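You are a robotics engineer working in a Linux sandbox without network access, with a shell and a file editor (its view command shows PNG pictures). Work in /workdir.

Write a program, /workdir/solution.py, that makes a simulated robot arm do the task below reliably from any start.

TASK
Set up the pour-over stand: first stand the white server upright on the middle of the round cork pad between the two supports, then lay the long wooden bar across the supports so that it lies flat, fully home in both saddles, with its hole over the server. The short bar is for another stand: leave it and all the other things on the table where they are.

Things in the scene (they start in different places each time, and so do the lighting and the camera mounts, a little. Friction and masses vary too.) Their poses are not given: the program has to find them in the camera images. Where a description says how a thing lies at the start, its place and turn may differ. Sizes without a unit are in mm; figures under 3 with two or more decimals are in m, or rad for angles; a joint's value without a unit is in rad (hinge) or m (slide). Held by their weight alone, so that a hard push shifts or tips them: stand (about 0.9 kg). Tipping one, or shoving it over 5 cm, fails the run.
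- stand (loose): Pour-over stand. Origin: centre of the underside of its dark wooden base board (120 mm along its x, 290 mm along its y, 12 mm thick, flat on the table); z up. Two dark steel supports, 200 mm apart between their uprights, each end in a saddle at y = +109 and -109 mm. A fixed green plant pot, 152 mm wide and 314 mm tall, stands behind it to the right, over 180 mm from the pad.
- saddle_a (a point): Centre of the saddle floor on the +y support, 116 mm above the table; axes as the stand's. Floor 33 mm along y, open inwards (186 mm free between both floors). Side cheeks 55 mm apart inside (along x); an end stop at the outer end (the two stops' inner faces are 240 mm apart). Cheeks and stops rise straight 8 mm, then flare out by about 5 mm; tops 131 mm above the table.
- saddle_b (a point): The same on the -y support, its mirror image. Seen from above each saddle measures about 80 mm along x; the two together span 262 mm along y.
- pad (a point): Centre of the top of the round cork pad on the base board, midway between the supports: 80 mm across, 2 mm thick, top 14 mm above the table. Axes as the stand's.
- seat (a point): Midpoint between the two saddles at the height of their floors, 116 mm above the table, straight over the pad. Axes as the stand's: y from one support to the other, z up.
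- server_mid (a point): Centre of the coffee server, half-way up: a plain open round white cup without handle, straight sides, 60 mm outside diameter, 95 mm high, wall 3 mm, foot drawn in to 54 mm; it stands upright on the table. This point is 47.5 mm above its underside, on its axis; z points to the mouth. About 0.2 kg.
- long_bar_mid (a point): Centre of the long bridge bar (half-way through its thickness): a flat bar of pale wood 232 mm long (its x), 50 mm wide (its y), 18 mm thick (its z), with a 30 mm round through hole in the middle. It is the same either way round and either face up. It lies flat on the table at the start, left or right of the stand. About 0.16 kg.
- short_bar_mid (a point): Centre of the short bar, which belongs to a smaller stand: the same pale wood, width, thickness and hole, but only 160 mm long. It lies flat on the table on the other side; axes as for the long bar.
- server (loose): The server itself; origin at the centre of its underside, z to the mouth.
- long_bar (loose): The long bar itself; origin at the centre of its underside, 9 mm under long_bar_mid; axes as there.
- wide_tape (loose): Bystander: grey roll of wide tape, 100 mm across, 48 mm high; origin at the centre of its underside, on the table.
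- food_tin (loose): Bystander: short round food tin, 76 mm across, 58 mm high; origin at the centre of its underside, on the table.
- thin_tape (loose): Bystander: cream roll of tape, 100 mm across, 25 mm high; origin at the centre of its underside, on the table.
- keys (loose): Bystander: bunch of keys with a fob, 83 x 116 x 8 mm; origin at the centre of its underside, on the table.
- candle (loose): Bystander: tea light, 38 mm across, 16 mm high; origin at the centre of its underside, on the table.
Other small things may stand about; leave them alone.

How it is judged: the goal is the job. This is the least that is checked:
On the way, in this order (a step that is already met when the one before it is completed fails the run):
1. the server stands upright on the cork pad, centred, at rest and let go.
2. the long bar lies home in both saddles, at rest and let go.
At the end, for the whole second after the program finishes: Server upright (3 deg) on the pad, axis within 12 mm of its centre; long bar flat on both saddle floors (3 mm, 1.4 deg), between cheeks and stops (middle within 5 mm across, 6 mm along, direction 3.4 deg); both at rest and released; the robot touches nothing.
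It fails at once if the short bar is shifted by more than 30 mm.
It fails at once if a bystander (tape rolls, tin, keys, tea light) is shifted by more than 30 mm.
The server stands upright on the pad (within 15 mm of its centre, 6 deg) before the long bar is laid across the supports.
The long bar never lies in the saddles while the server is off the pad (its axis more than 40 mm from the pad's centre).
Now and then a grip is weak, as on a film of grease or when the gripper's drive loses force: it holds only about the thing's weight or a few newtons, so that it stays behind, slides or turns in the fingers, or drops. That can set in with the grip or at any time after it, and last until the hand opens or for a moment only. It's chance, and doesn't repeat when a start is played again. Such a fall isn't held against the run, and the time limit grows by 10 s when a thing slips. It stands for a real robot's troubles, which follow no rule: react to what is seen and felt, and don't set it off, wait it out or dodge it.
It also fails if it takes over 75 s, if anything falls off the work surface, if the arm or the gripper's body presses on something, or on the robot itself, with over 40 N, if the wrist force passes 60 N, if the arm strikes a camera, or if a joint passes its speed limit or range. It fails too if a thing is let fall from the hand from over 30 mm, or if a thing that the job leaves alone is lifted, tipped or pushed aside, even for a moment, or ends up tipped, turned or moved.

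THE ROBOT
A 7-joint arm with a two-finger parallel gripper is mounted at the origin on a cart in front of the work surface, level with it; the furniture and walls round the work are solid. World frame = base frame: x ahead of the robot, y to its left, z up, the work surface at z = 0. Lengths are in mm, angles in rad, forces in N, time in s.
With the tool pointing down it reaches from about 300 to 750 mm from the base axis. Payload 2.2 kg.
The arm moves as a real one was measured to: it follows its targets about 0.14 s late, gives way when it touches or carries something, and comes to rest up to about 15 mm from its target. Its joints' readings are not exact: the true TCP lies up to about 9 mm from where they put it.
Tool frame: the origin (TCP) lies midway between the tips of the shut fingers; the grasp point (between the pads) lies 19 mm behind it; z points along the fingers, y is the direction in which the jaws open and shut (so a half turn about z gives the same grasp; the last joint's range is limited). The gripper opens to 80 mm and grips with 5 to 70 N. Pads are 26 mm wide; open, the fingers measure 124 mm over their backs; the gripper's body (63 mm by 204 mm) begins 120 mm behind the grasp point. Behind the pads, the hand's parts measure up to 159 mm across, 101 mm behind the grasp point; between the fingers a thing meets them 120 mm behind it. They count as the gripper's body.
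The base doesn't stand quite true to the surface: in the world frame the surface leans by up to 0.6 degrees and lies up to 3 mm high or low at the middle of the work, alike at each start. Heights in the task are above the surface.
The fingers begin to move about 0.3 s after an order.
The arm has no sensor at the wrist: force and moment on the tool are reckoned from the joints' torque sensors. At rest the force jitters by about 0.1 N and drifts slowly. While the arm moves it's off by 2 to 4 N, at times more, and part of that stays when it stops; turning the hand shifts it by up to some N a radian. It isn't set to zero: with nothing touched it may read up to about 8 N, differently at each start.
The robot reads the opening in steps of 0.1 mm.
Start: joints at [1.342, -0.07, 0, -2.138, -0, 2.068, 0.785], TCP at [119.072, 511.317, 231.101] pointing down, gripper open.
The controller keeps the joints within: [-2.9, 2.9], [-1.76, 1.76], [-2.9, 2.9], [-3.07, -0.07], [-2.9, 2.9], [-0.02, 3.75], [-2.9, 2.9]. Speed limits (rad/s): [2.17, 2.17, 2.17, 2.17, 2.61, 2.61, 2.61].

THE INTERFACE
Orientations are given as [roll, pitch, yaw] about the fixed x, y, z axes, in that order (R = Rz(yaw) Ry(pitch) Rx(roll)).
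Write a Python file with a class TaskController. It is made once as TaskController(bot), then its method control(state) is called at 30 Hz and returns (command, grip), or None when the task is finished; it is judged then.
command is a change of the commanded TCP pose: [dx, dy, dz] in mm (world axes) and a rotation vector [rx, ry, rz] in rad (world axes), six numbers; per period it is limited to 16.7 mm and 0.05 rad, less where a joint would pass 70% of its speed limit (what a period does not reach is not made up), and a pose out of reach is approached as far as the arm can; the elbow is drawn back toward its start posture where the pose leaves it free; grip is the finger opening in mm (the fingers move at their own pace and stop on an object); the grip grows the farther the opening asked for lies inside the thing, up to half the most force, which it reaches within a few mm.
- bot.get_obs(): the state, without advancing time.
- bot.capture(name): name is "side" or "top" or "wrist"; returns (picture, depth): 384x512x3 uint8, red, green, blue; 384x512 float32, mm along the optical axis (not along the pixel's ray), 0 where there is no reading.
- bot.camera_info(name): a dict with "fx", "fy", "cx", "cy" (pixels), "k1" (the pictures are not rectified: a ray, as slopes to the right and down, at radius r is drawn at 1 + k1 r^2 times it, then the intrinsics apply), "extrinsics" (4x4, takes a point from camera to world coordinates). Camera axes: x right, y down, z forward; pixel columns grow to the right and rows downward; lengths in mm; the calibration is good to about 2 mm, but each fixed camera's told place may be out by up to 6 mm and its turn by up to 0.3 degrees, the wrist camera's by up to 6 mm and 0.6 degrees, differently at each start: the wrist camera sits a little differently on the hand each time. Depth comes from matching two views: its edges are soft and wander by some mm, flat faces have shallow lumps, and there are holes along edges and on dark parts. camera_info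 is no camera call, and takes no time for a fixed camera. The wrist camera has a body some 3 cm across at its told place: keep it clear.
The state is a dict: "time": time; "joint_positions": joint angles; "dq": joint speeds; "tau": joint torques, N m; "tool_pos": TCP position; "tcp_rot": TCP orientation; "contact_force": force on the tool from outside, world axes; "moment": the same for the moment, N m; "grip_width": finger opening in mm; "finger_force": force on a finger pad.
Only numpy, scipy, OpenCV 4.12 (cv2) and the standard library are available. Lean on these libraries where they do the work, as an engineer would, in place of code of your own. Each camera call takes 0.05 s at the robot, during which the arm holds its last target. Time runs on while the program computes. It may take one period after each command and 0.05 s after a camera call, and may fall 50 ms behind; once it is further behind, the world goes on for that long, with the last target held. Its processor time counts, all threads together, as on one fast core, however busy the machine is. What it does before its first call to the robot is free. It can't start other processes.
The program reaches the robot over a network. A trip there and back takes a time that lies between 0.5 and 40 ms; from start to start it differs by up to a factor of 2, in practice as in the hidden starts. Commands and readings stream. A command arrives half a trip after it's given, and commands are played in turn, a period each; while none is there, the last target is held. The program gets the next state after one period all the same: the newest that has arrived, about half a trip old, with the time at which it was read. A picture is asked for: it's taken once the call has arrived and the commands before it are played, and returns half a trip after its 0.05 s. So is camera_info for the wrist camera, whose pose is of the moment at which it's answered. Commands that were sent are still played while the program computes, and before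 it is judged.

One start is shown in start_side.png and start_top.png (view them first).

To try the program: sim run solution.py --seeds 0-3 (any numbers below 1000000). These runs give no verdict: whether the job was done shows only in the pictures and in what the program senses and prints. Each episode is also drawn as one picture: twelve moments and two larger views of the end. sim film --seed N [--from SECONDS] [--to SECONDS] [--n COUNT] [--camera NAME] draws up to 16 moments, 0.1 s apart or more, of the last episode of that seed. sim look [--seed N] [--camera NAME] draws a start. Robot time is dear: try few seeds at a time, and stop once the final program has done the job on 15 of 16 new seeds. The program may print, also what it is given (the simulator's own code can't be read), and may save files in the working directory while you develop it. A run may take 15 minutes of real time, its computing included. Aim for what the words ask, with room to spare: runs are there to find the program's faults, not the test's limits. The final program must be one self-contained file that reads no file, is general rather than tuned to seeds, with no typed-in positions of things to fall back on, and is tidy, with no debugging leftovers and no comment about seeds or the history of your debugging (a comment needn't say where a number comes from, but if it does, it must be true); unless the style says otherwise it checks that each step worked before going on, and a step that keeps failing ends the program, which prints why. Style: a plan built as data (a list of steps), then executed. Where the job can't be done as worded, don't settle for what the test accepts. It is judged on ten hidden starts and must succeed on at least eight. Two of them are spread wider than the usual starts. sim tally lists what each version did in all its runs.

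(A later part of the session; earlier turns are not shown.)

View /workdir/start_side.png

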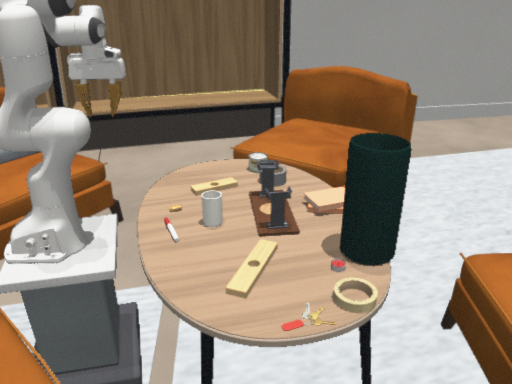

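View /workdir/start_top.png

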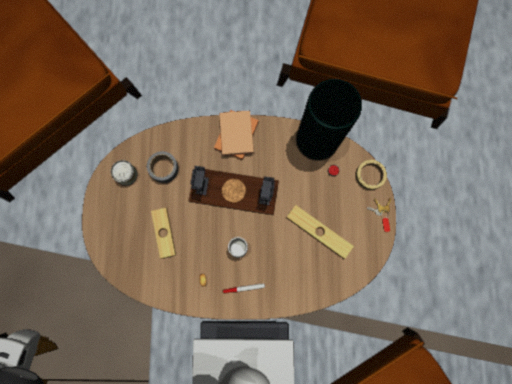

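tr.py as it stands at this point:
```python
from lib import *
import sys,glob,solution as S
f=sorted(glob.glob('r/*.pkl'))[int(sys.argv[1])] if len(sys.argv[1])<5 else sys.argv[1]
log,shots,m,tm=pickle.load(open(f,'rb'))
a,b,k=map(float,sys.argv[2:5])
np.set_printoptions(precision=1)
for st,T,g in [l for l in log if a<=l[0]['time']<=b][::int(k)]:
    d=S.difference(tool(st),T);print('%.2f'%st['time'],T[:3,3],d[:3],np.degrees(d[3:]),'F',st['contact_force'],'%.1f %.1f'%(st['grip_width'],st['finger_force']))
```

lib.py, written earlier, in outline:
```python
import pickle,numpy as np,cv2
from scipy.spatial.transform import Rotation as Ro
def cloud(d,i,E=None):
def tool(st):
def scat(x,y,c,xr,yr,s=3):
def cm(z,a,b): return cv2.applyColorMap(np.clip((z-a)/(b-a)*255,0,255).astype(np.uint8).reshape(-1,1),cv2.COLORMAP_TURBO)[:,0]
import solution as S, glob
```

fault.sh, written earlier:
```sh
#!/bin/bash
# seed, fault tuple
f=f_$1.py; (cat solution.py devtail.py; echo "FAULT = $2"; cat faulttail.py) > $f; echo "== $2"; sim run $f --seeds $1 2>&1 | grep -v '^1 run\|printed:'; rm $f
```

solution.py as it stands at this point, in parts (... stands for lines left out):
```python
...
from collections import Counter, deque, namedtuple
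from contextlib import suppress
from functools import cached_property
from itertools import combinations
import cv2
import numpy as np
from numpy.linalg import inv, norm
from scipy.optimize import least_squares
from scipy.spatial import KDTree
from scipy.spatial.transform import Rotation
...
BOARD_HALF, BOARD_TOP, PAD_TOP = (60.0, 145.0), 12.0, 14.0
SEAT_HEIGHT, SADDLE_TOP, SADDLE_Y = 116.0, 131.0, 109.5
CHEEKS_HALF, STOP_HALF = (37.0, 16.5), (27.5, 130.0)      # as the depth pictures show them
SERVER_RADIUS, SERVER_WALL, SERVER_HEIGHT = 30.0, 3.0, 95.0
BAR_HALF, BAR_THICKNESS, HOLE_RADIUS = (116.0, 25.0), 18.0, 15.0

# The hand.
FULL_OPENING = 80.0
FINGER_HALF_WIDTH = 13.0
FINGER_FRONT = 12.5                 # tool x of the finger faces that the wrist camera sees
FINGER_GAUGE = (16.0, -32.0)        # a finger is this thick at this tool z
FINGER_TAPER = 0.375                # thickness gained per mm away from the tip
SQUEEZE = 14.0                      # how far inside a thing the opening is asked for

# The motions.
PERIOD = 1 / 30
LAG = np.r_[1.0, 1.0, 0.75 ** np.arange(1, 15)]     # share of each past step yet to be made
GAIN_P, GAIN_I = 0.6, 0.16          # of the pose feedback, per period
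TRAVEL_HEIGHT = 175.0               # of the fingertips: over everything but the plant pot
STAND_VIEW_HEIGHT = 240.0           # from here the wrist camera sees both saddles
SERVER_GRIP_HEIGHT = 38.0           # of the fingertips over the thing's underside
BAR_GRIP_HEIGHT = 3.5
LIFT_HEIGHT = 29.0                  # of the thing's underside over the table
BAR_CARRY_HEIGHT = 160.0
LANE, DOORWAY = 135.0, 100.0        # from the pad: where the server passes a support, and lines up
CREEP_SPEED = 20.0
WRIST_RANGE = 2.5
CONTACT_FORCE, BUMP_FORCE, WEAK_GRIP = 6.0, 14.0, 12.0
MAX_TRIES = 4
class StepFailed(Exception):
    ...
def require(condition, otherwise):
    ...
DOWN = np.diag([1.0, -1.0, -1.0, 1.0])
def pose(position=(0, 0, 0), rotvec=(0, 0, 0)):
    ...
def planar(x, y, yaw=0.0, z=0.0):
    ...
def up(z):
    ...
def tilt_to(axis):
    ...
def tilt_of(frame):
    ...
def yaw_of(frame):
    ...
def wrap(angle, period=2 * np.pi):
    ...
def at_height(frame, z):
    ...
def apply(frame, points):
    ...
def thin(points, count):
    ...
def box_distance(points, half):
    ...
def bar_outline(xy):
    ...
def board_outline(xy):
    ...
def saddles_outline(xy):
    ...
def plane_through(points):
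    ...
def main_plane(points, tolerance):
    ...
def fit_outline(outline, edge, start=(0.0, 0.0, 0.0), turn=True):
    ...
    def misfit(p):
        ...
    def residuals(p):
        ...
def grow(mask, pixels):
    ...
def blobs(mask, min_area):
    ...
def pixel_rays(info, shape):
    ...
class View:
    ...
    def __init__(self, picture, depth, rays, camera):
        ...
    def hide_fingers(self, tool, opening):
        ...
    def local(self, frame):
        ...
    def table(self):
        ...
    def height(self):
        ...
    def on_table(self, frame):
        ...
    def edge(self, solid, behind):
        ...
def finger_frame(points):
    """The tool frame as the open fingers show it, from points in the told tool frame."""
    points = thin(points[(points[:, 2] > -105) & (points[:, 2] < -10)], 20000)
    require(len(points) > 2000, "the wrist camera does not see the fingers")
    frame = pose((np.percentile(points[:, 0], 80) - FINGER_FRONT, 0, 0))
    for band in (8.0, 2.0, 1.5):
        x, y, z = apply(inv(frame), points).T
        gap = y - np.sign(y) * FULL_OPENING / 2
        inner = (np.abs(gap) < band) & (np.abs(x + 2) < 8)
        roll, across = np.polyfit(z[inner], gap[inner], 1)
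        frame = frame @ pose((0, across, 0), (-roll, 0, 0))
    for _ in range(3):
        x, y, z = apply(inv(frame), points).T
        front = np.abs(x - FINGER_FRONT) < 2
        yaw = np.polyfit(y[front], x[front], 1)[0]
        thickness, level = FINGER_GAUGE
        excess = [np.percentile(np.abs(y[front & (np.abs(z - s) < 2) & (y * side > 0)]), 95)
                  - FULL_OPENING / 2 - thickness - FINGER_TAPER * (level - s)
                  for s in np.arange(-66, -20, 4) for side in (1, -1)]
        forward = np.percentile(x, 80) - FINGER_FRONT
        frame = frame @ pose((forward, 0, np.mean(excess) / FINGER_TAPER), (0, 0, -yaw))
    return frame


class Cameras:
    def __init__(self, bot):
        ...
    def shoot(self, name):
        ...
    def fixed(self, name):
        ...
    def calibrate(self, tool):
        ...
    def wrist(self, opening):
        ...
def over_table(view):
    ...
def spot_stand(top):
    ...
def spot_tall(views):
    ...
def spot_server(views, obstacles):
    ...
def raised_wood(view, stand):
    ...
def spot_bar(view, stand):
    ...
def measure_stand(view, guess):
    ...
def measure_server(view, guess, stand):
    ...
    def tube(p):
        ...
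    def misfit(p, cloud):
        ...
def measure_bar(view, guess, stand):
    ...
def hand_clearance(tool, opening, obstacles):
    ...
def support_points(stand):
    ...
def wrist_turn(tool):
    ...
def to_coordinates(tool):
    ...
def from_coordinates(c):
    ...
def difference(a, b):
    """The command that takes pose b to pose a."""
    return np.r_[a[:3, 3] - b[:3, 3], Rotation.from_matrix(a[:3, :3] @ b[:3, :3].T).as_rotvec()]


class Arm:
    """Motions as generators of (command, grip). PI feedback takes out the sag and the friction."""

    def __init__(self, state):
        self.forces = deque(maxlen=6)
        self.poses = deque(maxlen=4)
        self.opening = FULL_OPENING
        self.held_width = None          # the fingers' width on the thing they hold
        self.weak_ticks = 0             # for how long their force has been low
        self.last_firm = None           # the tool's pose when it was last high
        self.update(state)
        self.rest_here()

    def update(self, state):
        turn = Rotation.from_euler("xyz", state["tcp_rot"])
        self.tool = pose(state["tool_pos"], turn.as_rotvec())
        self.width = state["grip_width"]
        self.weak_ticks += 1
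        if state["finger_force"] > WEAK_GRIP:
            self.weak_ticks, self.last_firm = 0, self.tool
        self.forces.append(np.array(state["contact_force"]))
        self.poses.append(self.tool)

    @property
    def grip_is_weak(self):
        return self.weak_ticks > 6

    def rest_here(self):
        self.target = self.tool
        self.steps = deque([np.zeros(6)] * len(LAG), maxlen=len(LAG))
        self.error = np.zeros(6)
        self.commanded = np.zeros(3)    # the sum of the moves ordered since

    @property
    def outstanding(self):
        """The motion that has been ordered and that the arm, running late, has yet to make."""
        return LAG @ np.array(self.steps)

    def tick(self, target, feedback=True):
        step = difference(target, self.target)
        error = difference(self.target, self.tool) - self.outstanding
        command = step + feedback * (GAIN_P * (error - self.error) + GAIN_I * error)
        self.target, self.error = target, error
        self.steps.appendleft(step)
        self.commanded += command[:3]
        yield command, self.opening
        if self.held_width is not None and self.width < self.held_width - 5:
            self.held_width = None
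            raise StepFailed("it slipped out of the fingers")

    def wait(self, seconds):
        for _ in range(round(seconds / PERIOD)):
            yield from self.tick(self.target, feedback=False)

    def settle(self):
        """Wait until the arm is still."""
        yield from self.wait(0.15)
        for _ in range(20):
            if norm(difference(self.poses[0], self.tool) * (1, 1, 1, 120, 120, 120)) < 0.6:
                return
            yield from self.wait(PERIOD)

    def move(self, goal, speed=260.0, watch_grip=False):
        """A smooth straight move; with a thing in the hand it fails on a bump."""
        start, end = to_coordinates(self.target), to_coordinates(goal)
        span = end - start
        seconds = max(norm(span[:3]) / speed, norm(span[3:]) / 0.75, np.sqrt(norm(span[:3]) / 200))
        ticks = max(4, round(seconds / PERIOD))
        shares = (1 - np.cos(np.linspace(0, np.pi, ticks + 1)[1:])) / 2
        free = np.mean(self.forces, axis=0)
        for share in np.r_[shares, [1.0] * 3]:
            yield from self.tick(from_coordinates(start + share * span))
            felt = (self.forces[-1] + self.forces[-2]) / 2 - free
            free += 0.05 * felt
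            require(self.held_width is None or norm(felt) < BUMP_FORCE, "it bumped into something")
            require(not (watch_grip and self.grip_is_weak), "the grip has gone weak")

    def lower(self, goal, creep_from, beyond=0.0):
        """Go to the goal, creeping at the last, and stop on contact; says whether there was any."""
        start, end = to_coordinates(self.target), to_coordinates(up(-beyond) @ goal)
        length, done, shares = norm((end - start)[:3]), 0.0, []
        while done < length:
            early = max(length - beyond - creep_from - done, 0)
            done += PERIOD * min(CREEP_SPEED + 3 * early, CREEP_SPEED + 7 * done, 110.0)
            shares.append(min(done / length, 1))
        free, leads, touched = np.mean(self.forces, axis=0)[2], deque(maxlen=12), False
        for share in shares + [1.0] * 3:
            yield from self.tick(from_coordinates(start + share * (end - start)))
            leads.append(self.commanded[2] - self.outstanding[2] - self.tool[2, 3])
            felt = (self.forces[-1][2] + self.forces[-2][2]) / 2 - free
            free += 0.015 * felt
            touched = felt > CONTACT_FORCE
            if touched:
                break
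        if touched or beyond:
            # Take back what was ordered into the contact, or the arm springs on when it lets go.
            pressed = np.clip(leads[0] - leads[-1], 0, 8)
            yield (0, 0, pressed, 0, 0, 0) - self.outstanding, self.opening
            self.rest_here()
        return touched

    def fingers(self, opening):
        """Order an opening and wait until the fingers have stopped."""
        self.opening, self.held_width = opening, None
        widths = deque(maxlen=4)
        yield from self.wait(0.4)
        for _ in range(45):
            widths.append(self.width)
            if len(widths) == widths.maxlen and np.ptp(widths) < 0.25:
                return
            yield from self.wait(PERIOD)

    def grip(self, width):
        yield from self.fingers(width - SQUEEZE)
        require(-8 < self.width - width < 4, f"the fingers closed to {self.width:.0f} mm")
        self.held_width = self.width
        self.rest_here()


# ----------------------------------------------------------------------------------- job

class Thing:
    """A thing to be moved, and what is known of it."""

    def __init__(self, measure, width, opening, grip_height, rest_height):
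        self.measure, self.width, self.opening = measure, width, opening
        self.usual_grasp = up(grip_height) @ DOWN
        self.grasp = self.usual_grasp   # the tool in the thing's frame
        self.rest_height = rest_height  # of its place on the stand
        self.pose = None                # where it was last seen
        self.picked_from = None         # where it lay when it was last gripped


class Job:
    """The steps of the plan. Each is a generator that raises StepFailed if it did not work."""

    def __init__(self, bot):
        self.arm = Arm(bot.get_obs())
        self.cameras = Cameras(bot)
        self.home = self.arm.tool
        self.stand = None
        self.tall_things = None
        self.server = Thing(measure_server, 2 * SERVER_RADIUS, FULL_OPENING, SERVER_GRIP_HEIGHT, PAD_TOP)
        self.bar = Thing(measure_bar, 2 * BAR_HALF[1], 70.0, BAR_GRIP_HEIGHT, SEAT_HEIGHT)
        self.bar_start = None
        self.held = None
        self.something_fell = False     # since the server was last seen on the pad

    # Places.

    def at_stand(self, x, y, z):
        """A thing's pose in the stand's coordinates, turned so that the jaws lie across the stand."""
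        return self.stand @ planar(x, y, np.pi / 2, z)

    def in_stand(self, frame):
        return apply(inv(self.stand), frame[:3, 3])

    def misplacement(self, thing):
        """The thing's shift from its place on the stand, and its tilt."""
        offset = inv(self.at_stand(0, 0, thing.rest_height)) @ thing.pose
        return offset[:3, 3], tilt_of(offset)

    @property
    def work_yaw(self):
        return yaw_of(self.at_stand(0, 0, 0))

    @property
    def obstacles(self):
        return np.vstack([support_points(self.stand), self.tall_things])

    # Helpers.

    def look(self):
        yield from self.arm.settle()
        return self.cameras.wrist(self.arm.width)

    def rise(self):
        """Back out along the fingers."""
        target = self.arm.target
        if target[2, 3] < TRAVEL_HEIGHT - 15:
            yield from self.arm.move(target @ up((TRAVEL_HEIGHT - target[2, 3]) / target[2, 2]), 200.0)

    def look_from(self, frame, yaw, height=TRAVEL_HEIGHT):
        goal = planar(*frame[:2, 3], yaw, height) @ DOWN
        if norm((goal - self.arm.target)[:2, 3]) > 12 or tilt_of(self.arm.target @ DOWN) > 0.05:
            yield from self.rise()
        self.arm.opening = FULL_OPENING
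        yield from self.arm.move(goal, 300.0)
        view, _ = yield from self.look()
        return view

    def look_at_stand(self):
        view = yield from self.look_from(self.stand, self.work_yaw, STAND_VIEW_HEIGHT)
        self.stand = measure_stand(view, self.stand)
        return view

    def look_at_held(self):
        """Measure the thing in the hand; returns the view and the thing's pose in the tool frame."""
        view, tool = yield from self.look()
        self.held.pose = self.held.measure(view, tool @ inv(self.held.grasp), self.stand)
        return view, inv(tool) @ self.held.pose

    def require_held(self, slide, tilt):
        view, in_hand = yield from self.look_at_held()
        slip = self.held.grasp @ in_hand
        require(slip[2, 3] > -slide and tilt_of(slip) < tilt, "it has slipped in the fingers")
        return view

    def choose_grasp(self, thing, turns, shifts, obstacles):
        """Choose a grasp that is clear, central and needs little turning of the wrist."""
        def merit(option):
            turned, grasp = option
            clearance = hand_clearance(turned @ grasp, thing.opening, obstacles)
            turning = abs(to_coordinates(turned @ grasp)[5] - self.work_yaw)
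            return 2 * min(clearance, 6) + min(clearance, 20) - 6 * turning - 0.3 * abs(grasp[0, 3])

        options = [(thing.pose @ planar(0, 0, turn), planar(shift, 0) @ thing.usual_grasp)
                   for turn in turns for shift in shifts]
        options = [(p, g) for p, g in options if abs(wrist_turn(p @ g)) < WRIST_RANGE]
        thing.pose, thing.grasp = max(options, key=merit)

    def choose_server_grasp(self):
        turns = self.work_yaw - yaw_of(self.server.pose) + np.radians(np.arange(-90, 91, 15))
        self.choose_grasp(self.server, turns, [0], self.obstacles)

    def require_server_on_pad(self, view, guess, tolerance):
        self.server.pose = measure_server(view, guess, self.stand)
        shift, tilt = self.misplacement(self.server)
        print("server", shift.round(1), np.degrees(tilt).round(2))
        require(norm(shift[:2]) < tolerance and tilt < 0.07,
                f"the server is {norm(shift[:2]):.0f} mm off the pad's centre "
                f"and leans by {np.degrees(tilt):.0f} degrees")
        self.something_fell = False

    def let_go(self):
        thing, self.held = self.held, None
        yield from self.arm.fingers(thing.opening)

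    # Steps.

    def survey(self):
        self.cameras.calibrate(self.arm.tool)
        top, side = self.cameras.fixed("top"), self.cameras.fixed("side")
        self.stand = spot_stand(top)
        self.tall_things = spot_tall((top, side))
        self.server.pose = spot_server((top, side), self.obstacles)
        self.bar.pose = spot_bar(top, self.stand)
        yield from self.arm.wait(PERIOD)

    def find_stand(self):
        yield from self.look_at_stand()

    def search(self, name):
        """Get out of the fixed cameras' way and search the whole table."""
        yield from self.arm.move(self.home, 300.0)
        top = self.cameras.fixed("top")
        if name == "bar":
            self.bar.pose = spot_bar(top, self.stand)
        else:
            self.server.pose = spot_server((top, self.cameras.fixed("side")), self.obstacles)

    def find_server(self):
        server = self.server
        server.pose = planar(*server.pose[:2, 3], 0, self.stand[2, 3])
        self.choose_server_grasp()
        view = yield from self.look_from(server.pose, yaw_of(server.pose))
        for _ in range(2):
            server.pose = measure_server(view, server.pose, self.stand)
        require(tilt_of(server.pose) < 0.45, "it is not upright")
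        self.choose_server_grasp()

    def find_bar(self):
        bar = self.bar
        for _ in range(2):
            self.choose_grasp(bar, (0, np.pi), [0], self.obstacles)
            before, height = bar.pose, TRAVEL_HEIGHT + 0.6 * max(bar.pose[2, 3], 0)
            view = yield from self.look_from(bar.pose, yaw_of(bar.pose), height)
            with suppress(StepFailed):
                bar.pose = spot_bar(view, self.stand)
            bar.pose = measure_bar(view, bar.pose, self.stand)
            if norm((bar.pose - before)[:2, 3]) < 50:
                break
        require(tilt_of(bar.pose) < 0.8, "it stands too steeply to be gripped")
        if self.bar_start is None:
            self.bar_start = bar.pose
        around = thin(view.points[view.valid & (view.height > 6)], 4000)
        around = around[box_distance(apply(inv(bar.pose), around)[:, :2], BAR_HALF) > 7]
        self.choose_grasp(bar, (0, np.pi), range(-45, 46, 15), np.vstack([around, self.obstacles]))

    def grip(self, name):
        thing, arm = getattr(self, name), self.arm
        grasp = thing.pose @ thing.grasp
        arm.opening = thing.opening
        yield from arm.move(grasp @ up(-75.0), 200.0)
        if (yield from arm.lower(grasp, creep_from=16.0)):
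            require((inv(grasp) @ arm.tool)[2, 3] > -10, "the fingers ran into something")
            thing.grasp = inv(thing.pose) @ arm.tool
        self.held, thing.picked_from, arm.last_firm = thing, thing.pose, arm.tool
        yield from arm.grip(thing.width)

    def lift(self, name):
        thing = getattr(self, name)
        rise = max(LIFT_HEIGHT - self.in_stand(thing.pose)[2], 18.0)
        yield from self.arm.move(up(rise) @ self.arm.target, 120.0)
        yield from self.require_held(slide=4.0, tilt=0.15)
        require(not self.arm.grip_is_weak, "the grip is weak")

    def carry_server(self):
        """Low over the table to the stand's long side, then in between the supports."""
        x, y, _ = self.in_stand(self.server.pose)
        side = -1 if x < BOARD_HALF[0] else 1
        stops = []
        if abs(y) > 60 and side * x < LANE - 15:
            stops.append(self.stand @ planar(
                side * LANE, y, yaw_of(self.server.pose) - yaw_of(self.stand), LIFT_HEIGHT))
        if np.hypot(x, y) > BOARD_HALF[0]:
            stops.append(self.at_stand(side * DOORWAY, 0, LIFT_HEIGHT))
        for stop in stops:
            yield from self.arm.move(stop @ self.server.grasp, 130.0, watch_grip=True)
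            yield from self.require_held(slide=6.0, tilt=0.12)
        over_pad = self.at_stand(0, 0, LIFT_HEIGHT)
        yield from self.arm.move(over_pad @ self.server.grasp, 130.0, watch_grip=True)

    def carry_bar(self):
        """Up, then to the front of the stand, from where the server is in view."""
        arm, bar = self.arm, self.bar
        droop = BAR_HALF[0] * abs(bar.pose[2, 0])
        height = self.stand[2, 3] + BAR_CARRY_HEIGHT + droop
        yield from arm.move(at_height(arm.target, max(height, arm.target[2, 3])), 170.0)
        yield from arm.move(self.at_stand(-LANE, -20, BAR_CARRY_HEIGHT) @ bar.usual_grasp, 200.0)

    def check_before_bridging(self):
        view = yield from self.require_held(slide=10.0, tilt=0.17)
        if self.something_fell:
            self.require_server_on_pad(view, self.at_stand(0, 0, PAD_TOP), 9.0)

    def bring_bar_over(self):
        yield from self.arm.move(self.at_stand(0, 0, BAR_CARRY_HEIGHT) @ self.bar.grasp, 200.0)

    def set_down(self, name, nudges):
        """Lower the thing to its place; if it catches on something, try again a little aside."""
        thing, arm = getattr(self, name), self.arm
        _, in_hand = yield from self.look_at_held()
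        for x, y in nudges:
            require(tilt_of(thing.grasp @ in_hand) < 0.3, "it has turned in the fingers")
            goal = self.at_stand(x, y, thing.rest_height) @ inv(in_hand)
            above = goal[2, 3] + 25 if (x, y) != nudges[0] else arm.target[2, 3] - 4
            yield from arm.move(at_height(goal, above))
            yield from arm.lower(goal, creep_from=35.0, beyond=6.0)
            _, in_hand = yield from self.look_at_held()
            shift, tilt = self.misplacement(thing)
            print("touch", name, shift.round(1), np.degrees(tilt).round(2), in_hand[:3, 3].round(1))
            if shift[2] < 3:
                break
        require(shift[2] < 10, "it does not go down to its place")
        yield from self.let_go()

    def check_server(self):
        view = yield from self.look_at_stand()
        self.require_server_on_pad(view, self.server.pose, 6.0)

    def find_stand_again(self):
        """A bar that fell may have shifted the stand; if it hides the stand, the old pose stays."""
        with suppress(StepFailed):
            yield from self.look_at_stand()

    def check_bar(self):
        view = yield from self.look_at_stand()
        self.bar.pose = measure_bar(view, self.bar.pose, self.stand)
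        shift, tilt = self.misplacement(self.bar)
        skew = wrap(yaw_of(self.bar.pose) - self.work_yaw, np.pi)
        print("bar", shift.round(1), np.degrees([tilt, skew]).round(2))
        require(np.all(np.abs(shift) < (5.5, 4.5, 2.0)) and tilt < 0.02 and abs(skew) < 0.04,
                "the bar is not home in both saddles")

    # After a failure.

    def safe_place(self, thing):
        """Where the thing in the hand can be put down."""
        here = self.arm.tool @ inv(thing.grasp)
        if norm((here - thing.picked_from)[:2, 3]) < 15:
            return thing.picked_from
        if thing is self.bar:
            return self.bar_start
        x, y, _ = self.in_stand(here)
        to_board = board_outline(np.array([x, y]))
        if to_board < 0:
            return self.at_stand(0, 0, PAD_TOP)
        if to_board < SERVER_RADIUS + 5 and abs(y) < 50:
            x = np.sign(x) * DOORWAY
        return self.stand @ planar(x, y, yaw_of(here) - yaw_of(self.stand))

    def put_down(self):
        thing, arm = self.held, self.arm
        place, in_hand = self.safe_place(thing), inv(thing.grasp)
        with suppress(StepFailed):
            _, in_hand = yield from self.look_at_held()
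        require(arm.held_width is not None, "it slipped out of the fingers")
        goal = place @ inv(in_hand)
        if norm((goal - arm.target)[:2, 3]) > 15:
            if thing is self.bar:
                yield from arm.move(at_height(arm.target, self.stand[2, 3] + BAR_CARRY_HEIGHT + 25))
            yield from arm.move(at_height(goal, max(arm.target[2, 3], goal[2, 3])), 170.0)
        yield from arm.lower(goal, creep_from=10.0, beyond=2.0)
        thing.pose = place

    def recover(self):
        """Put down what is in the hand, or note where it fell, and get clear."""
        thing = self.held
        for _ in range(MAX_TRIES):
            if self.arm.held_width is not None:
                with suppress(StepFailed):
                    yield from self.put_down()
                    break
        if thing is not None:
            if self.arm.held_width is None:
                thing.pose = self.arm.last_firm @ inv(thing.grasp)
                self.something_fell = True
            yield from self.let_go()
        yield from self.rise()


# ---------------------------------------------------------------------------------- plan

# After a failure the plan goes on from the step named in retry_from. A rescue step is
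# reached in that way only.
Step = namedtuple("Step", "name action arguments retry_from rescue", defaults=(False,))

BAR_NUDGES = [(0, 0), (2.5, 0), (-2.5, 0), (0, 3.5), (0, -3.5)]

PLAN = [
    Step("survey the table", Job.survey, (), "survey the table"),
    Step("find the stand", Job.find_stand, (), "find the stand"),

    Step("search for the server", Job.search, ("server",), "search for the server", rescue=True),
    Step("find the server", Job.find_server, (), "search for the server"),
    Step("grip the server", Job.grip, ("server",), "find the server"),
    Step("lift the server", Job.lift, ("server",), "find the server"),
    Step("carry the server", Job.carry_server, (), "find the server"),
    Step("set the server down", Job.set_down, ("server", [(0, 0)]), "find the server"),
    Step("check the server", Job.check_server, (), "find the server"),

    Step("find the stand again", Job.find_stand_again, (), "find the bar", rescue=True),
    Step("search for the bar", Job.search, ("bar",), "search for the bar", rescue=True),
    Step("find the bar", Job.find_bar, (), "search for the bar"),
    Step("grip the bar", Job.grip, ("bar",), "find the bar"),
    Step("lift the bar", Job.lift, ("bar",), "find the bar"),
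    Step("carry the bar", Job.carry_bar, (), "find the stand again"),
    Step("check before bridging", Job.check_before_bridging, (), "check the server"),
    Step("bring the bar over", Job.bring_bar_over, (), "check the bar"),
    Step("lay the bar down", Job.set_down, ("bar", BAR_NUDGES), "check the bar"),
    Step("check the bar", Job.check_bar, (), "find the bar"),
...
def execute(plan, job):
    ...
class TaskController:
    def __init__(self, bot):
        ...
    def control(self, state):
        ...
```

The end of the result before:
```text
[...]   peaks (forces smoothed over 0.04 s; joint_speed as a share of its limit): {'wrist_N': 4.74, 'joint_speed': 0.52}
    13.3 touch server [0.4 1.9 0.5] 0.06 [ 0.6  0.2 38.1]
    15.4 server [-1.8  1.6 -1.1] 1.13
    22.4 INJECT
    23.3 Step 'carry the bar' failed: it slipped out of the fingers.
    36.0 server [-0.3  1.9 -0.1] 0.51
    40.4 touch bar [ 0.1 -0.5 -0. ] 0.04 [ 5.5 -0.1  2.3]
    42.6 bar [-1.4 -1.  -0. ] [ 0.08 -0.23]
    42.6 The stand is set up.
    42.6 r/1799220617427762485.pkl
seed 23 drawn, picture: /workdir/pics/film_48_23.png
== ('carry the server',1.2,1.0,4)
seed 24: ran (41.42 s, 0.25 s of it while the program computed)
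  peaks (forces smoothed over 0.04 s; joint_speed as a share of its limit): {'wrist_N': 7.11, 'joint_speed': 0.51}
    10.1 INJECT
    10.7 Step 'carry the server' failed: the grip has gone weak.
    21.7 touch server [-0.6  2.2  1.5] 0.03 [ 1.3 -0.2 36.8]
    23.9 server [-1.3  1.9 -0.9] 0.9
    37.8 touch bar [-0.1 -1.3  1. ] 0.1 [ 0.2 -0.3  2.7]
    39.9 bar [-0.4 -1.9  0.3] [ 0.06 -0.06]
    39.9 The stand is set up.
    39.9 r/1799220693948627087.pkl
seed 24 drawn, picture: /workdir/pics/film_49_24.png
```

```bash
cd /workdir; python3 tr.py r/1799220322729047100.pkl 34 51 12 | cut -c1-120
```

View /workdir/pics/film_45_20.png

View /workdir/pics/film_46_21.png

```text
34.02 [474.6  11.4 168.8] [-3.   1.1  3.8] [ 0.1 -0.  -0.2] F [ 0.6 -0.1 -1.5] 47.5 35.0
34.49 [474.6  11.4 168.8] [-9.4  1.   4.8] [ 0.2 -0.1 -0.1] F [-0.1 -0.5 -1.8] 47.5 35.0
34.96 [474.6  11.4 190.6] [ -5.9   1.1 -12. ] [ 0.2 -0.3 -0.1] F [ 0.3 -0.8 -2.6] 47.5 35.0
35.36 [474.2   9.5 190.6] [0.1 2.7 1.9] [ 0.1 -0.1  1.6] F [-0.3 -1.3 -1. ] 47.5 35.0
35.76 [472.6   0.9 190.6] [1.4 3.6 1.6] [ 0.1 -0.   3.7] F [ 1.   0.3 -1. ] 47.5 35.0
36.16 [469.7 -14.  190.6] [ 1.6  6.5 -0.9] [0.1 0.3 5.8] F [ 0.3 -0.2 -2.1] 47.5 35.0
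36.56 [465.7 -34.5 190.6] [ 3.1  9.  -2. ] [-0.   0.4  7.7] F [ 3.   1.2 -0.7] 47.5 35.0
36.96 [460.8 -59.6 190.6] [ 1.4 10.5  0.7] [-0.2  0.1  9.3] F [ 6.2 -1.  -1.1] 47.5 35.0
37.36 [455.3 -88.  190.6] [ 2.  11.2 -0.1] [-0.3  0.2 10.4] F [ 8.3 -0.9 -0.4] 47.5 35.0
37.76 [ 449.5 -118.1  190.6] [ 1.8 11.7 -0.1] [-0.4  0.2 11. ] F [ 8.9 -4.1 -0.2] 47.5 35.0
38.16 [ 443.6 -148.5  190.6] [ 0.5 12.6  0.1] [-0.4 -0.  11. ] F [ 9.1 -6.4 -0.9] 47.5 35.0
38.56 [ 437.9 -177.7  190.6] [-1.2 13.1  1.8] [-0.5 -0.4 10.4] F [ 9.9 -9.  -1.1] 47.5 35.0
38.96 [ 432.8 -204.   190.6] [ 3.2 10.8 -1.2] [-0.2 -0.2  9.4] F [  6.5 -13.2  -2.5] 47.5 35.0
39.36 [ 428.5 -226.2  190.6] [2.  9.4 1.1] [-0.1 -0.2  7.8] F [  4.  -12.8  -2.4] 47.5 35.0
39.76 [ 425.2 -243.1  190.6] [ 1.5  6.7 -0.8] [ 0.  -0.1  5.8] F [  2.1 -12.7  -1.8] 47.5 35.0
40.16 [ 423.1 -253.8  190.6] [0.9 4.4 0.4] [ 0.  -0.1  3.5] F [  2.5 -12.5  -0.8] 47.5 35.0
40.56 [ 422.3 -257.8  190.6] [ 0.6  1.5 -0.3] [ 0.1 -0.1  1. ] F [  0.3 -12.2  -1.8] 47.5 35.0
40.96 [ 422.3 -257.9  178.2] [-0.   0.7 10.6] [0.2 0.1 0. ] F [ -0.5 -12.5   1.1] 47.5 35.0
41.36 [ 422.3 -257.9  134.3] [ 1.  -0.3 14.8] [ 0.2  0.2 -0. ] F [  0.6 -10.2  -1.7] 47.5 35.0
41.76 [ 422.3 -257.9   90.3] [ 0.3  0.2 20.9] [-0.  -0.2 -0. ] F [  0.7 -13.1   0.1] 47.5 35.0
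42.16 [ 422.3 -257.9   46.3] [ 0.2  0.1 16.8] [ 0.1  0.  -0. ] F [ -0.8 -13.8  -3.5] 47.5 35.0
42.56 [ 422.3 -257.9   22. ] [-0.   0.1  7.3] [ 0.1  0.1 -0. ] F [ -0.3 -12.2  -1. ] 47.5 35.0
42.96 [ 422.3 -257.9   13.4] [ 0.4 -0.2  4.9] [ 0. -0. -0.] F [ -0.6 -13.5  -0.7] 47.5 35.0
43.36 [ 422.3 -257.9    7.2] [-0.1  0.   1.8] [ 0. -0. -0.] F [ -4.2 -11.3   8.2] 47.5 35.1
43.76 [ 422.6 -258.1    9.1] [ 0. -0.  0.] [-0. -0. -0.] F [ -1.5 -12.7   2.4] 48.4 7.9
44.16 [ 422.6 -258.1    9.1] [ 0.1 -0.1  0. ] [-0. -0. -0.] F [ -0.5 -12.8   0.7] 69.9 0.0
44.56 [ 422.8 -258.1   59.2] [  0.7  -0.5 -42.5] [ 0.   0.1 -0. ] F [  0.4 -10.6  -1.8] 70.0 0.0
44.96 [ 423.3 -258.2  161.3] [  1.2  -0.9 -24.3] [-0.2 -0.5 -0. ] F [  0.6 -12.    1.8] 70.0 0.0
45.36 [ 423.6 -257.8  175.1] [-3.6  1.5 -4.9] [-0.1 -0.2 -0.4] F [ -0.5 -12.6   0.9] 70.0 0.0
45.76 [ 427.6 -251.6  176.5] [-2.2 -3.8 -1.4] [-0.  -0.  -3.1] F [  1.5 -11.1   0.3] 79.7 0.0
46.16 [ 436.1 -238.3  179.5] [-3.5 -6.3 -2.2] [-0.1  0.  -4.9] F [  0.3 -13.6   0.5] 80.0 0.0
46.56 [ 448.8 -218.7  183.9] [-5.1 -9.1 -2.9] [-0.1  0.1 -6.9] F [  3.4 -14.9   0.3] 80.0 0.0
46.96 [ 465.  -193.6  189.5] [ -7.  -11.2  -2.5] [-0.2  0.1 -8.7] F [  4.2 -13.5   0.5] 80.0 0.0
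47.36 [ 483.9 -164.4  196.1] [ -9.8 -12.5  -0.7] [ -0.3  -0.1 -10. ] F [  6.3 -13.8   0.2] 80.0 0.0
47.76 [ 504.4 -132.7  203.2] [ -8.8 -13.9  -3.4] [ -0.3   0.2 -10.8] F [  9.  -10.4   0.9] 80.0 0.0
48.16 [525.5 -99.9 210.6] [ -8.8 -13.9  -2.4] [ -0.2   0.2 -11. ] F [10.7 -8.8 -1.7] 80.0 0.0
48.56 [546.2 -67.8 217.8] [ -8.3 -12.9  -3.4] [ -0.    0.2 -10.8] F [ 9.3 -3.3 -0.6] 80.0 0.0
48.96 [565.4 -38.1 224.5] [ -7.7 -10.7  -2.5] [ 0.2  0.1 -9.9] F [ 6.8 -1.8  0.1] 80.0 0.0
49.36 [582.1 -12.3 230.3] [-6.6 -9.4 -2.6] [ 0.2 -0.  -8.5] F [6.5 0.4 1.6] 80.0 0.0
49.76 [595.5   8.4 234.9] [-5.3 -8.1 -1.8] [-0.  -0.1 -6.7] F [2.6 0.9 0. ] 80.0 0.0
50.16 [604.7  22.7 238.1] [-3.4 -5.6 -1.4] [-0.  -0.1 -4.5] F [ 0.7 -0.3 -0.2] 80.0 0.0
50.56 [609.5  30.1 239.8] [-1.5 -2.1 -0.6] [ 0.  -0.  -2.1] F [-0.3 -1.1 -0.5] 80.0 0.0
50.96 [610.1  31.  240. ] [ 0.1 -0.7 -0.2] [-0.1 -0.  -0.2] F [ 0.2 -3.1  0.4] 80.0 0.0
```

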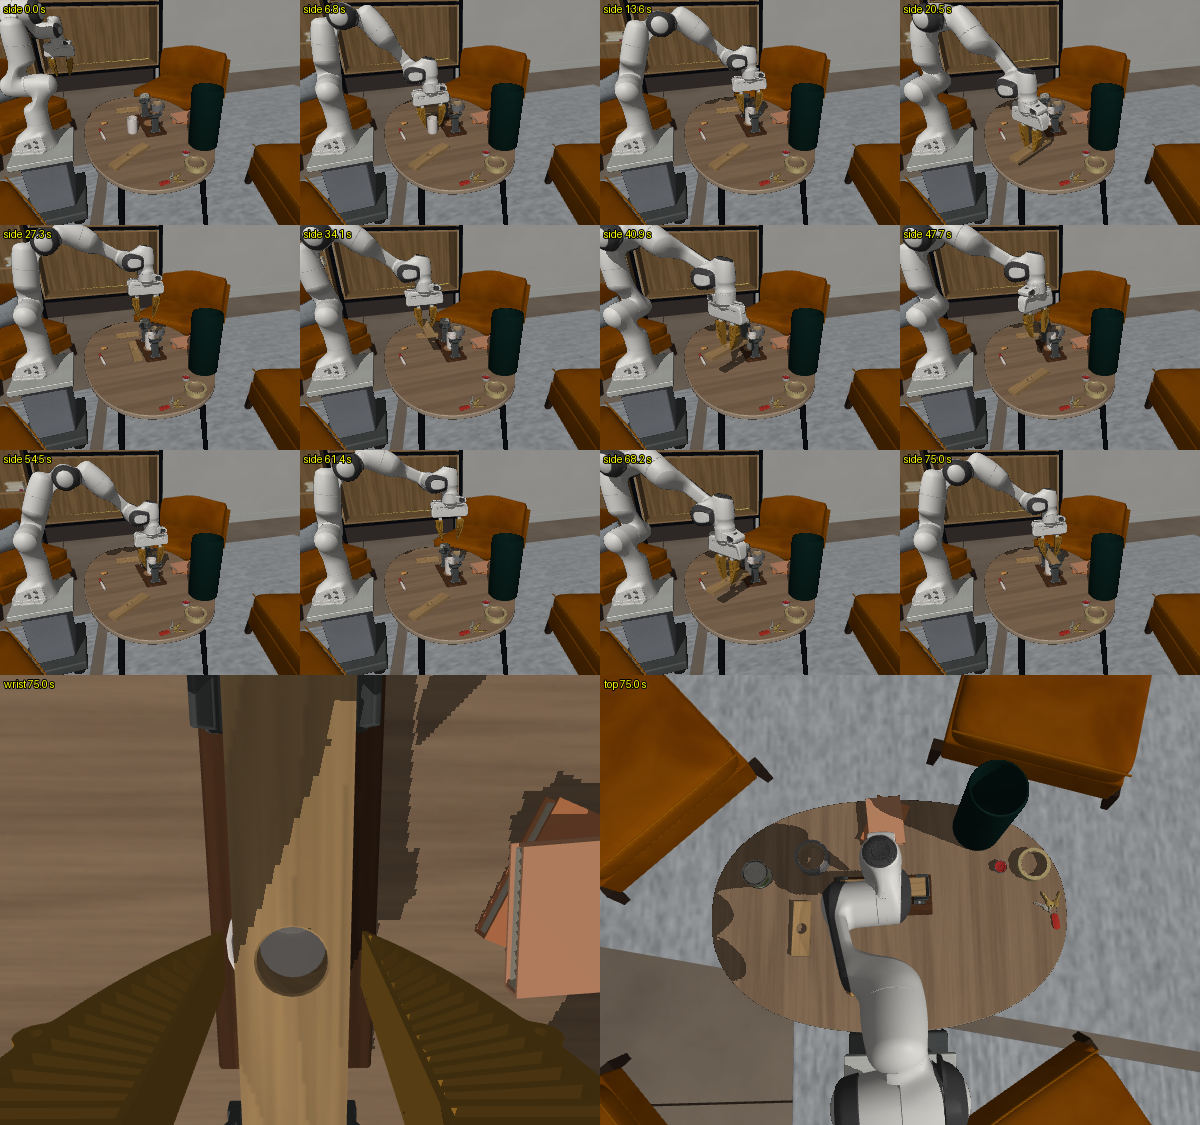

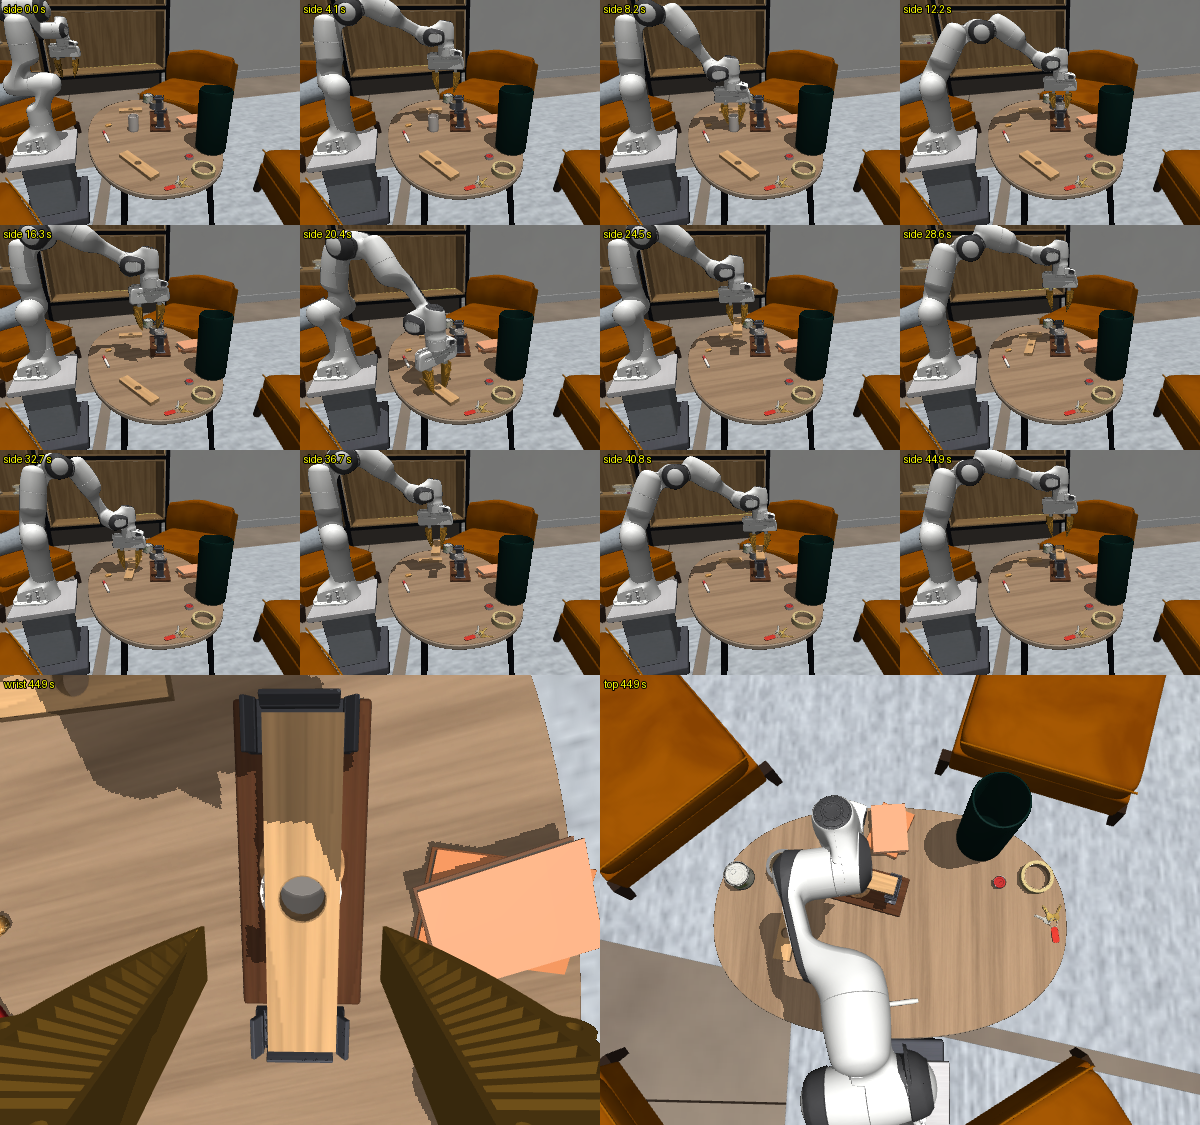

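```bash
cd /workdir; python3 - <<'E'
s=open('solution.py').read()
def rep(a,b):
    global s
    assert s.count(a)==1,a
    s=s.replace(a,b)
rep('''        if self.bar_start is None:
            self.bar_start = bar.pose
''','')
rep('''np.vstack([around, self.obstacles]))
''','''np.vstack([around, self.obstacles]))
        if self.bar_parking is None or self.in_stand(bar.pose)[2] < 4:
            self.bar_parking = bar.pose
''')
rep("        self.bar_start = None\n","        self.bar_parking = None         # where the bar last lay flat on the table\n")
rep("return self.bar_start","return self.bar_parking")
a=s.index("    def find_stand_again");b=s.index("    def check_bar")
s=s[:a]+'''    def check_for_damage(self):
        """A falling bar may shift the stand or the server. What it hides is checked later."""
        try:
            view = yield from self.look_at_stand()
        except StepFailed:
            return
        wood = apply(inv(self.stand), view.points[raised_wood(view, self.stand) & (view.height > 30)])
        if np.sum(board_outline(wood[:, :2]) < 10) < 1000:
            self.require_server_on_pad(view, self.at_stand(0, 0, PAD_TOP), 8.0)

'''+s[b:]
rep('''Step("find the stand again", Job.find_stand_again, (), "find the bar", rescue=True)''','''Step("check for damage", Job.check_for_damage, (), "find the server", rescue=True)''')
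rep('''Job.carry_bar, (), "find the stand again")''','''Job.carry_bar, (), "check for damage")''')
rep('''Job.check_bar, (), "find the bar")''','''Job.check_bar, (), "check for damage")''')
open('solution.py','w').write(s)
E
cat > an9.py <<'E'
from lib import *
import sys
np.set_printoptions(precision=1)
for f in sorted(glob.glob('r/*.pkl'))[int(sys.argv[1]):]:
    log,shots,m,tm=pickle.load(open(f,'rb'));op=np.array([l[2] for l in log]);t=np.array([l[0]['time'] for l in log])
    V=views(f);g=S.spot_stand(V[1]);s=S.measure_stand(V[3],g)
    P=np.array([(S.inv(s)@tool(l[0]))[:3,3] for l in log]);v=np.r_[0,np.linalg.norm(np.diff(P[:,:2],axis=0),axis=1)*30]
    a=(op==46)&(v>40);b=(op==36)&(v>40)&(abs(P[:,0])<70)&(P[:,2]>125)&(abs(P[:,1])<60)
    print('server min %.1f max %.1f'%(P[a,2].min()-38,P[a,2].max()-38),' bar min %.1f'%(P[b,2].min()-3.5))
E
python3 an9.py -13
```

```text
server min 19.6 max 36.9  bar min 147.0
server min 20.9 max 36.8  bar min 147.3
server min 19.3 max 37.4  bar min 149.7
server min 21.3 max 36.5  bar min 148.9
server min 21.0 max 37.5  bar min 149.3
server min 17.6 max 38.0  bar min 149.8
server min 19.4 max 37.9  bar min 145.8
server min 18.8 max 38.0  bar min 147.5
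server min 19.6 max 37.1  bar min 149.0
server min 20.5 max 37.0  bar min 149.0
server min 20.9 max 35.5  bar min 149.0
server min 20.6 max 37.6  bar min 146.0
server min 16.3 max 39.9  bar min 148.5
```

```bash
cd /workdir; sed -i 's/SERVER_GRIP_HEIGHT = 38.0/SERVER_GRIP_HEIGHT = 35.0/; s/LIFT_HEIGHT = 29.0/LIFT_HEIGHT = 35.0/; s/130.0, watch_grip=True/105.0, watch_grip=True/' solution.py
cat > touchtail.py <<'E'

def _touch(job):
    v = yield from job.look_from(job.bar_parking, yaw_of(job.bar_parking))
    g = v.on_table(job.bar_parking) @ DOWN
    t = yield from job.arm.lower(g, 25.0, beyond=10.0)
    yield from job.arm.wait(.2)
    print('TABLE', t, (inv(v.table) @ job.arm.tool)[2, 3].round(1))
    yield from job.rise()
PLAN.append(Step('touch', _touch, (), 'touch'))
E
cat solution.py devtail.py touchtail.py > dev.py; sim run dev.py --seeds 25-28;  ./fault.sh 20 "('bring the bar over',.02,.4,10)"; python3 an9.py -5
```

```text
seed 25: ran (38.73 s, 0.42 s of it while the program computed)
  peaks (forces smoothed over 0.04 s; joint_speed as a share of its limit): {'wrist_N': 8.43, 'joint_speed': 0.53}
  printed:
    14.2 touch server [-0.  -0.3 -0.8] 0.2 [-0.9  0.1 35.9]
    16.4 server [ 0.5 -0.3 -2. ] 1.16
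    28.8 touch bar [-0.4 -1.2 -0.9] 0.15 [ 0.6 -0.2  4.5]
    30.9 bar [-1.2 -1.2 -0.7] [ 0.08 -0.14]
    36.4 TABLE False -4.1
    37.4 The stand is set up.
    37.4 r/1799220828638205654.pkl
seed 26: ran (40.98 s, 0.17 s of it while the program computed)
  peaks (forces smoothed over 0.04 s; joint_speed as a share of its limit): {'wrist_N': 5.75, 'joint_speed': 0.62}
  printed:
    13.4 touch server [-0.3  0.4 -0.8] 0.13 [ 1.6 -0.1 35.9]
    15.5 server [-2.   0.8 -1.9] 0.55
    30.1 touch bar [-0.1 -0.6 -0.6] 0.07 [ 2.2 -0.2  2.8]
    32.2 bar [-1.8 -0.5 -0.6] [ 0.04 -0.09]
    38.6 TABLE True -3.9
    39.7 The stand is set up.
    39.7 r/1799220828603581840.pkl
seed 27: ran (39.93 s, 0.39 s of it while the program computed)
  peaks (forces smoothed over 0.04 s; joint_speed as a share of its limit): {'wrist_N': 6.08, 'joint_speed': 0.63}
  printed:
    13.5 touch server [-0.8  0.1 -0.2] 0.41 [ 0.1 -0.2 35.5]
    15.6 server [-0.1  0.3 -1.2] 1.74
    29.5 touch bar [ 0.1 -0.9 -0.3] 0.14 [ 2.5 -0.1  2.4]
    31.6 bar [-1.1 -1.4 -0.4] [0.03 0.01]
    37.5 TABLE True -3.1
    38.6 The stand is set up.
    38.6 r/1799220828878683496.pkl
seed 28: ran (40.45 s, 0.14 s of it while the program computed)
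  peaks (forces smoothed over 0.04 s; joint_speed as a share of its limit): {'wrist_N': 7.19, 'joint_speed': 0.57}
  printed:
    16.4 touch server [-0.4 -0.4  1. ] 0.32 [-1.7 -0.4 34.7]
    18.5 server [ 0.5 -1.4 -1.3] 0.91
    30.8 touch bar [ 0.3 -1.1  1.1] 0.2 [ 1.  -0.   3.6]
    32.9 bar [ 0.4 -2.2  0.2] [0.1  0.17]
    38.1 TABLE True -3.7
    39.1 The stand is set up.
    39.1 r/1799220828694982745.pkl
seed 25 drawn, picture: /workdir/pics/film_53_25.png
seed 26 drawn, picture: /workdir/pics/film_53_26.png
seed 27 drawn, picture: /workdir/pics/film_53_27.png
seed 28 drawn, picture: /workdir/pics/film_53_28.png
4 run
== ('bring the bar over',.02,.4,10)
seed 20: ran (43.93 s, 0.43 s of it while the program computed)
  peaks (forces smoothed over 0.04 s; joint_speed as a share of its limit): {'wrist_N': 5.27, 'joint_speed': 0.53}
    13.1 touch server [-0.2 -0.7 -0.2] 0.18 [ 0.8 -0.5 35.6]
    15.3 server [-2.  -1.5 -1.6] 0.91
    24.6 INJECT
    25.5 Step 'bring the bar over' failed: it slipped out of the fingers.
    27.5 bar [   0.3   93.8 -116.3] [ 0.13 -1.64]
    27.5 Step 'check the bar' failed: the bar is not home in both saddles.
    28.2 server [-1.9 -0.8 -1.6] 0.98
    40.3 touch bar [ 0.  -0.7 -0.4] 0.07 [ 3.5 -0.4  5.6]
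    42.5 bar [-1.5 -1.3 -0.2] [ 0.   -0.31]
    42.5 The stand is set up.
    42.5 r/1799220911769161934.pkl
seed 20 drawn, picture: /workdir/pics/film_54_20.png
server min 23.6 max 42.6  bar min 149.6
server min 26.2 max 40.6  bar min 150.5
server min 27.5 max 40.5  bar min 150.1
server min 24.5 max 40.3  bar min 145.1
server min 26.3 max 40.4  bar min 148.3
```

```bash
cd /workdir; python3 - <<'E'
s=open('solution.py').read()
def rep(a,b):
    global s
    assert s.count(a)==1,a
    s=s.replace(a,b)
rep("(16.0, -32.0)","(16.0, -28.5)")
rep("np.arange(-66, -20, 4)","np.arange(-62, -16, 4)")
rep("BAR_GRIP_HEIGHT = 3.5","BAR_GRIP_HEIGHT = 3.0")
rep("[2, 3] > -10, \"the fingers ran","[2, 3] > -11.5, \"the fingers ran")
open('solution.py','w').write(s)
E
cat > leantail.py <<'E'

def _drop(job):
    yield from job.arm.move(job.at_stand(*LEAN[:2], 160) @ planar(0,0,LEAN[2]) @ job.bar.grasp, 200.0)
    yield from job.arm.wait(.2)
    job.arm.opening = 60
    yield from job.arm.wait(.5)
    job.arm.opening = 36
    yield from job.arm.wait(1)
_done = []
_orig = Job.bring_bar_over
def _over(job):
    if not _done:
        _done.append(1); yield from _drop(job)
    yield from _orig(job)
PLAN[[p.name for p in PLAN].index('bring the bar over')] = Step('bring the bar over', _over, (), 'check the bar')
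E
lean(){ (cat solution.py devtail.py; echo "LEAN=$2"; cat leantail.py) > dev.py; sim run dev.py --seeds $1 | grep -v '^1 run\|printed:'; }
lean 29 "(-85,130,-.7)"; lean 30 "(-92,0,0)"; lean 31 "(-20,35,.25)"
```

```text
seed 29: ran (49.25 s, 0.17 s of it while the program computed)
  peaks (forces smoothed over 0.04 s; joint_speed as a share of its limit): {'wrist_N': 5.63, 'joint_speed': 0.61}
    14.9 touch server [-0.7 -0.3  0.3] 0.21 [ 1.6 -0.3 35.5]
    17.0 server [-0.1  0.3 -1.1] 0.9
    30.1 Step 'bring the bar over' failed: it slipped out of the fingers.
    32.6 bar [ 143.6  113.4 -116. ] [  0.6  -47.95]
    32.6 Step 'check the bar' failed: the bar is not home in both saddles.
    33.1 server [-0.3  0.2 -1.3] 0.7
    45.6 touch bar [-0.1 -0.8 -0.2] 0.13 [ 0.4 -0.3  3.3]
    47.8 bar [-0.9 -1.2 -0.2] [ 0.03 -0.3 ]
    47.8 The stand is set up.
    47.8 r/1799221003767529146.pkl
seed 29 drawn, picture: /workdir/pics/film_55_29.png
seed 30: ran (57.68 s, 0.44 s of it while the program computed)
  peaks (forces smoothed over 0.04 s; joint_speed as a share of its limit): {'wrist_N': 4.91, 'joint_speed': 0.52}
    9.7 Step 'lift the server' failed: it has slipped in the fingers.
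    24.6 touch server [-0.9 -1.1  0.5] 0.19 [ 0.1  0.  33.6]
    26.8 server [ 0.1 -1.2 -1.1] 0.69
    39.4 Step 'bring the bar over' failed: it slipped out of the fingers.
    41.5 bar [ -13.9  125.5 -116.2] [ 0.45 14.1 ]
    41.5 Step 'check the bar' failed: the bar is not home in both saddles.
    42.2 server [ 0.1 -1.  -1.4] 1.06
    54.0 touch bar [-0.4 -0.8 -0.1] 0.07 [0.8 0.  2.8]
    56.2 bar [-0.9 -0.5 -0. ] [ 0.07 -0.12]
    56.2 The stand is set up.
    56.2 r/1799221088893958084.pkl
seed 30 drawn, picture: /workdir/pics/film_56_30.png
seed 31: ran (44.9 s, 0.22 s of it while the program computed)
  peaks (forces smoothed over 0.04 s; joint_speed as a share of its limit): {'wrist_N': 6.46, 'joint_speed': 0.69}
    13.4 touch server [-0.3  0.6  0.2] 0.56 [ 1.9 -0.1 35.6]
    15.6 server [-1.4 -0.5 -1.3] 1.5
    27.2 Step 'bring the bar over' failed: it slipped out of the fingers.
    29.4 bar [26.  14.3  2.9] [ 9.89 18.79]
    29.4 Step 'check the bar' failed: the bar is not home in both saddles.
    37.1 server [-0.5  1.1 -0.5] 0.59
    41.3 touch bar [-0.3 -0.5 -0.3] 0.04 [ 1.7 -0.3  3. ]
    43.4 bar [-1.5 -0.4 -0.3] [ 0.06 -0.2 ]
    43.4 The stand is set up.
    43.4 r/1799221196584544200.pkl
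seed 31 drawn, picture: /workdir/pics/film_57_31.png
```

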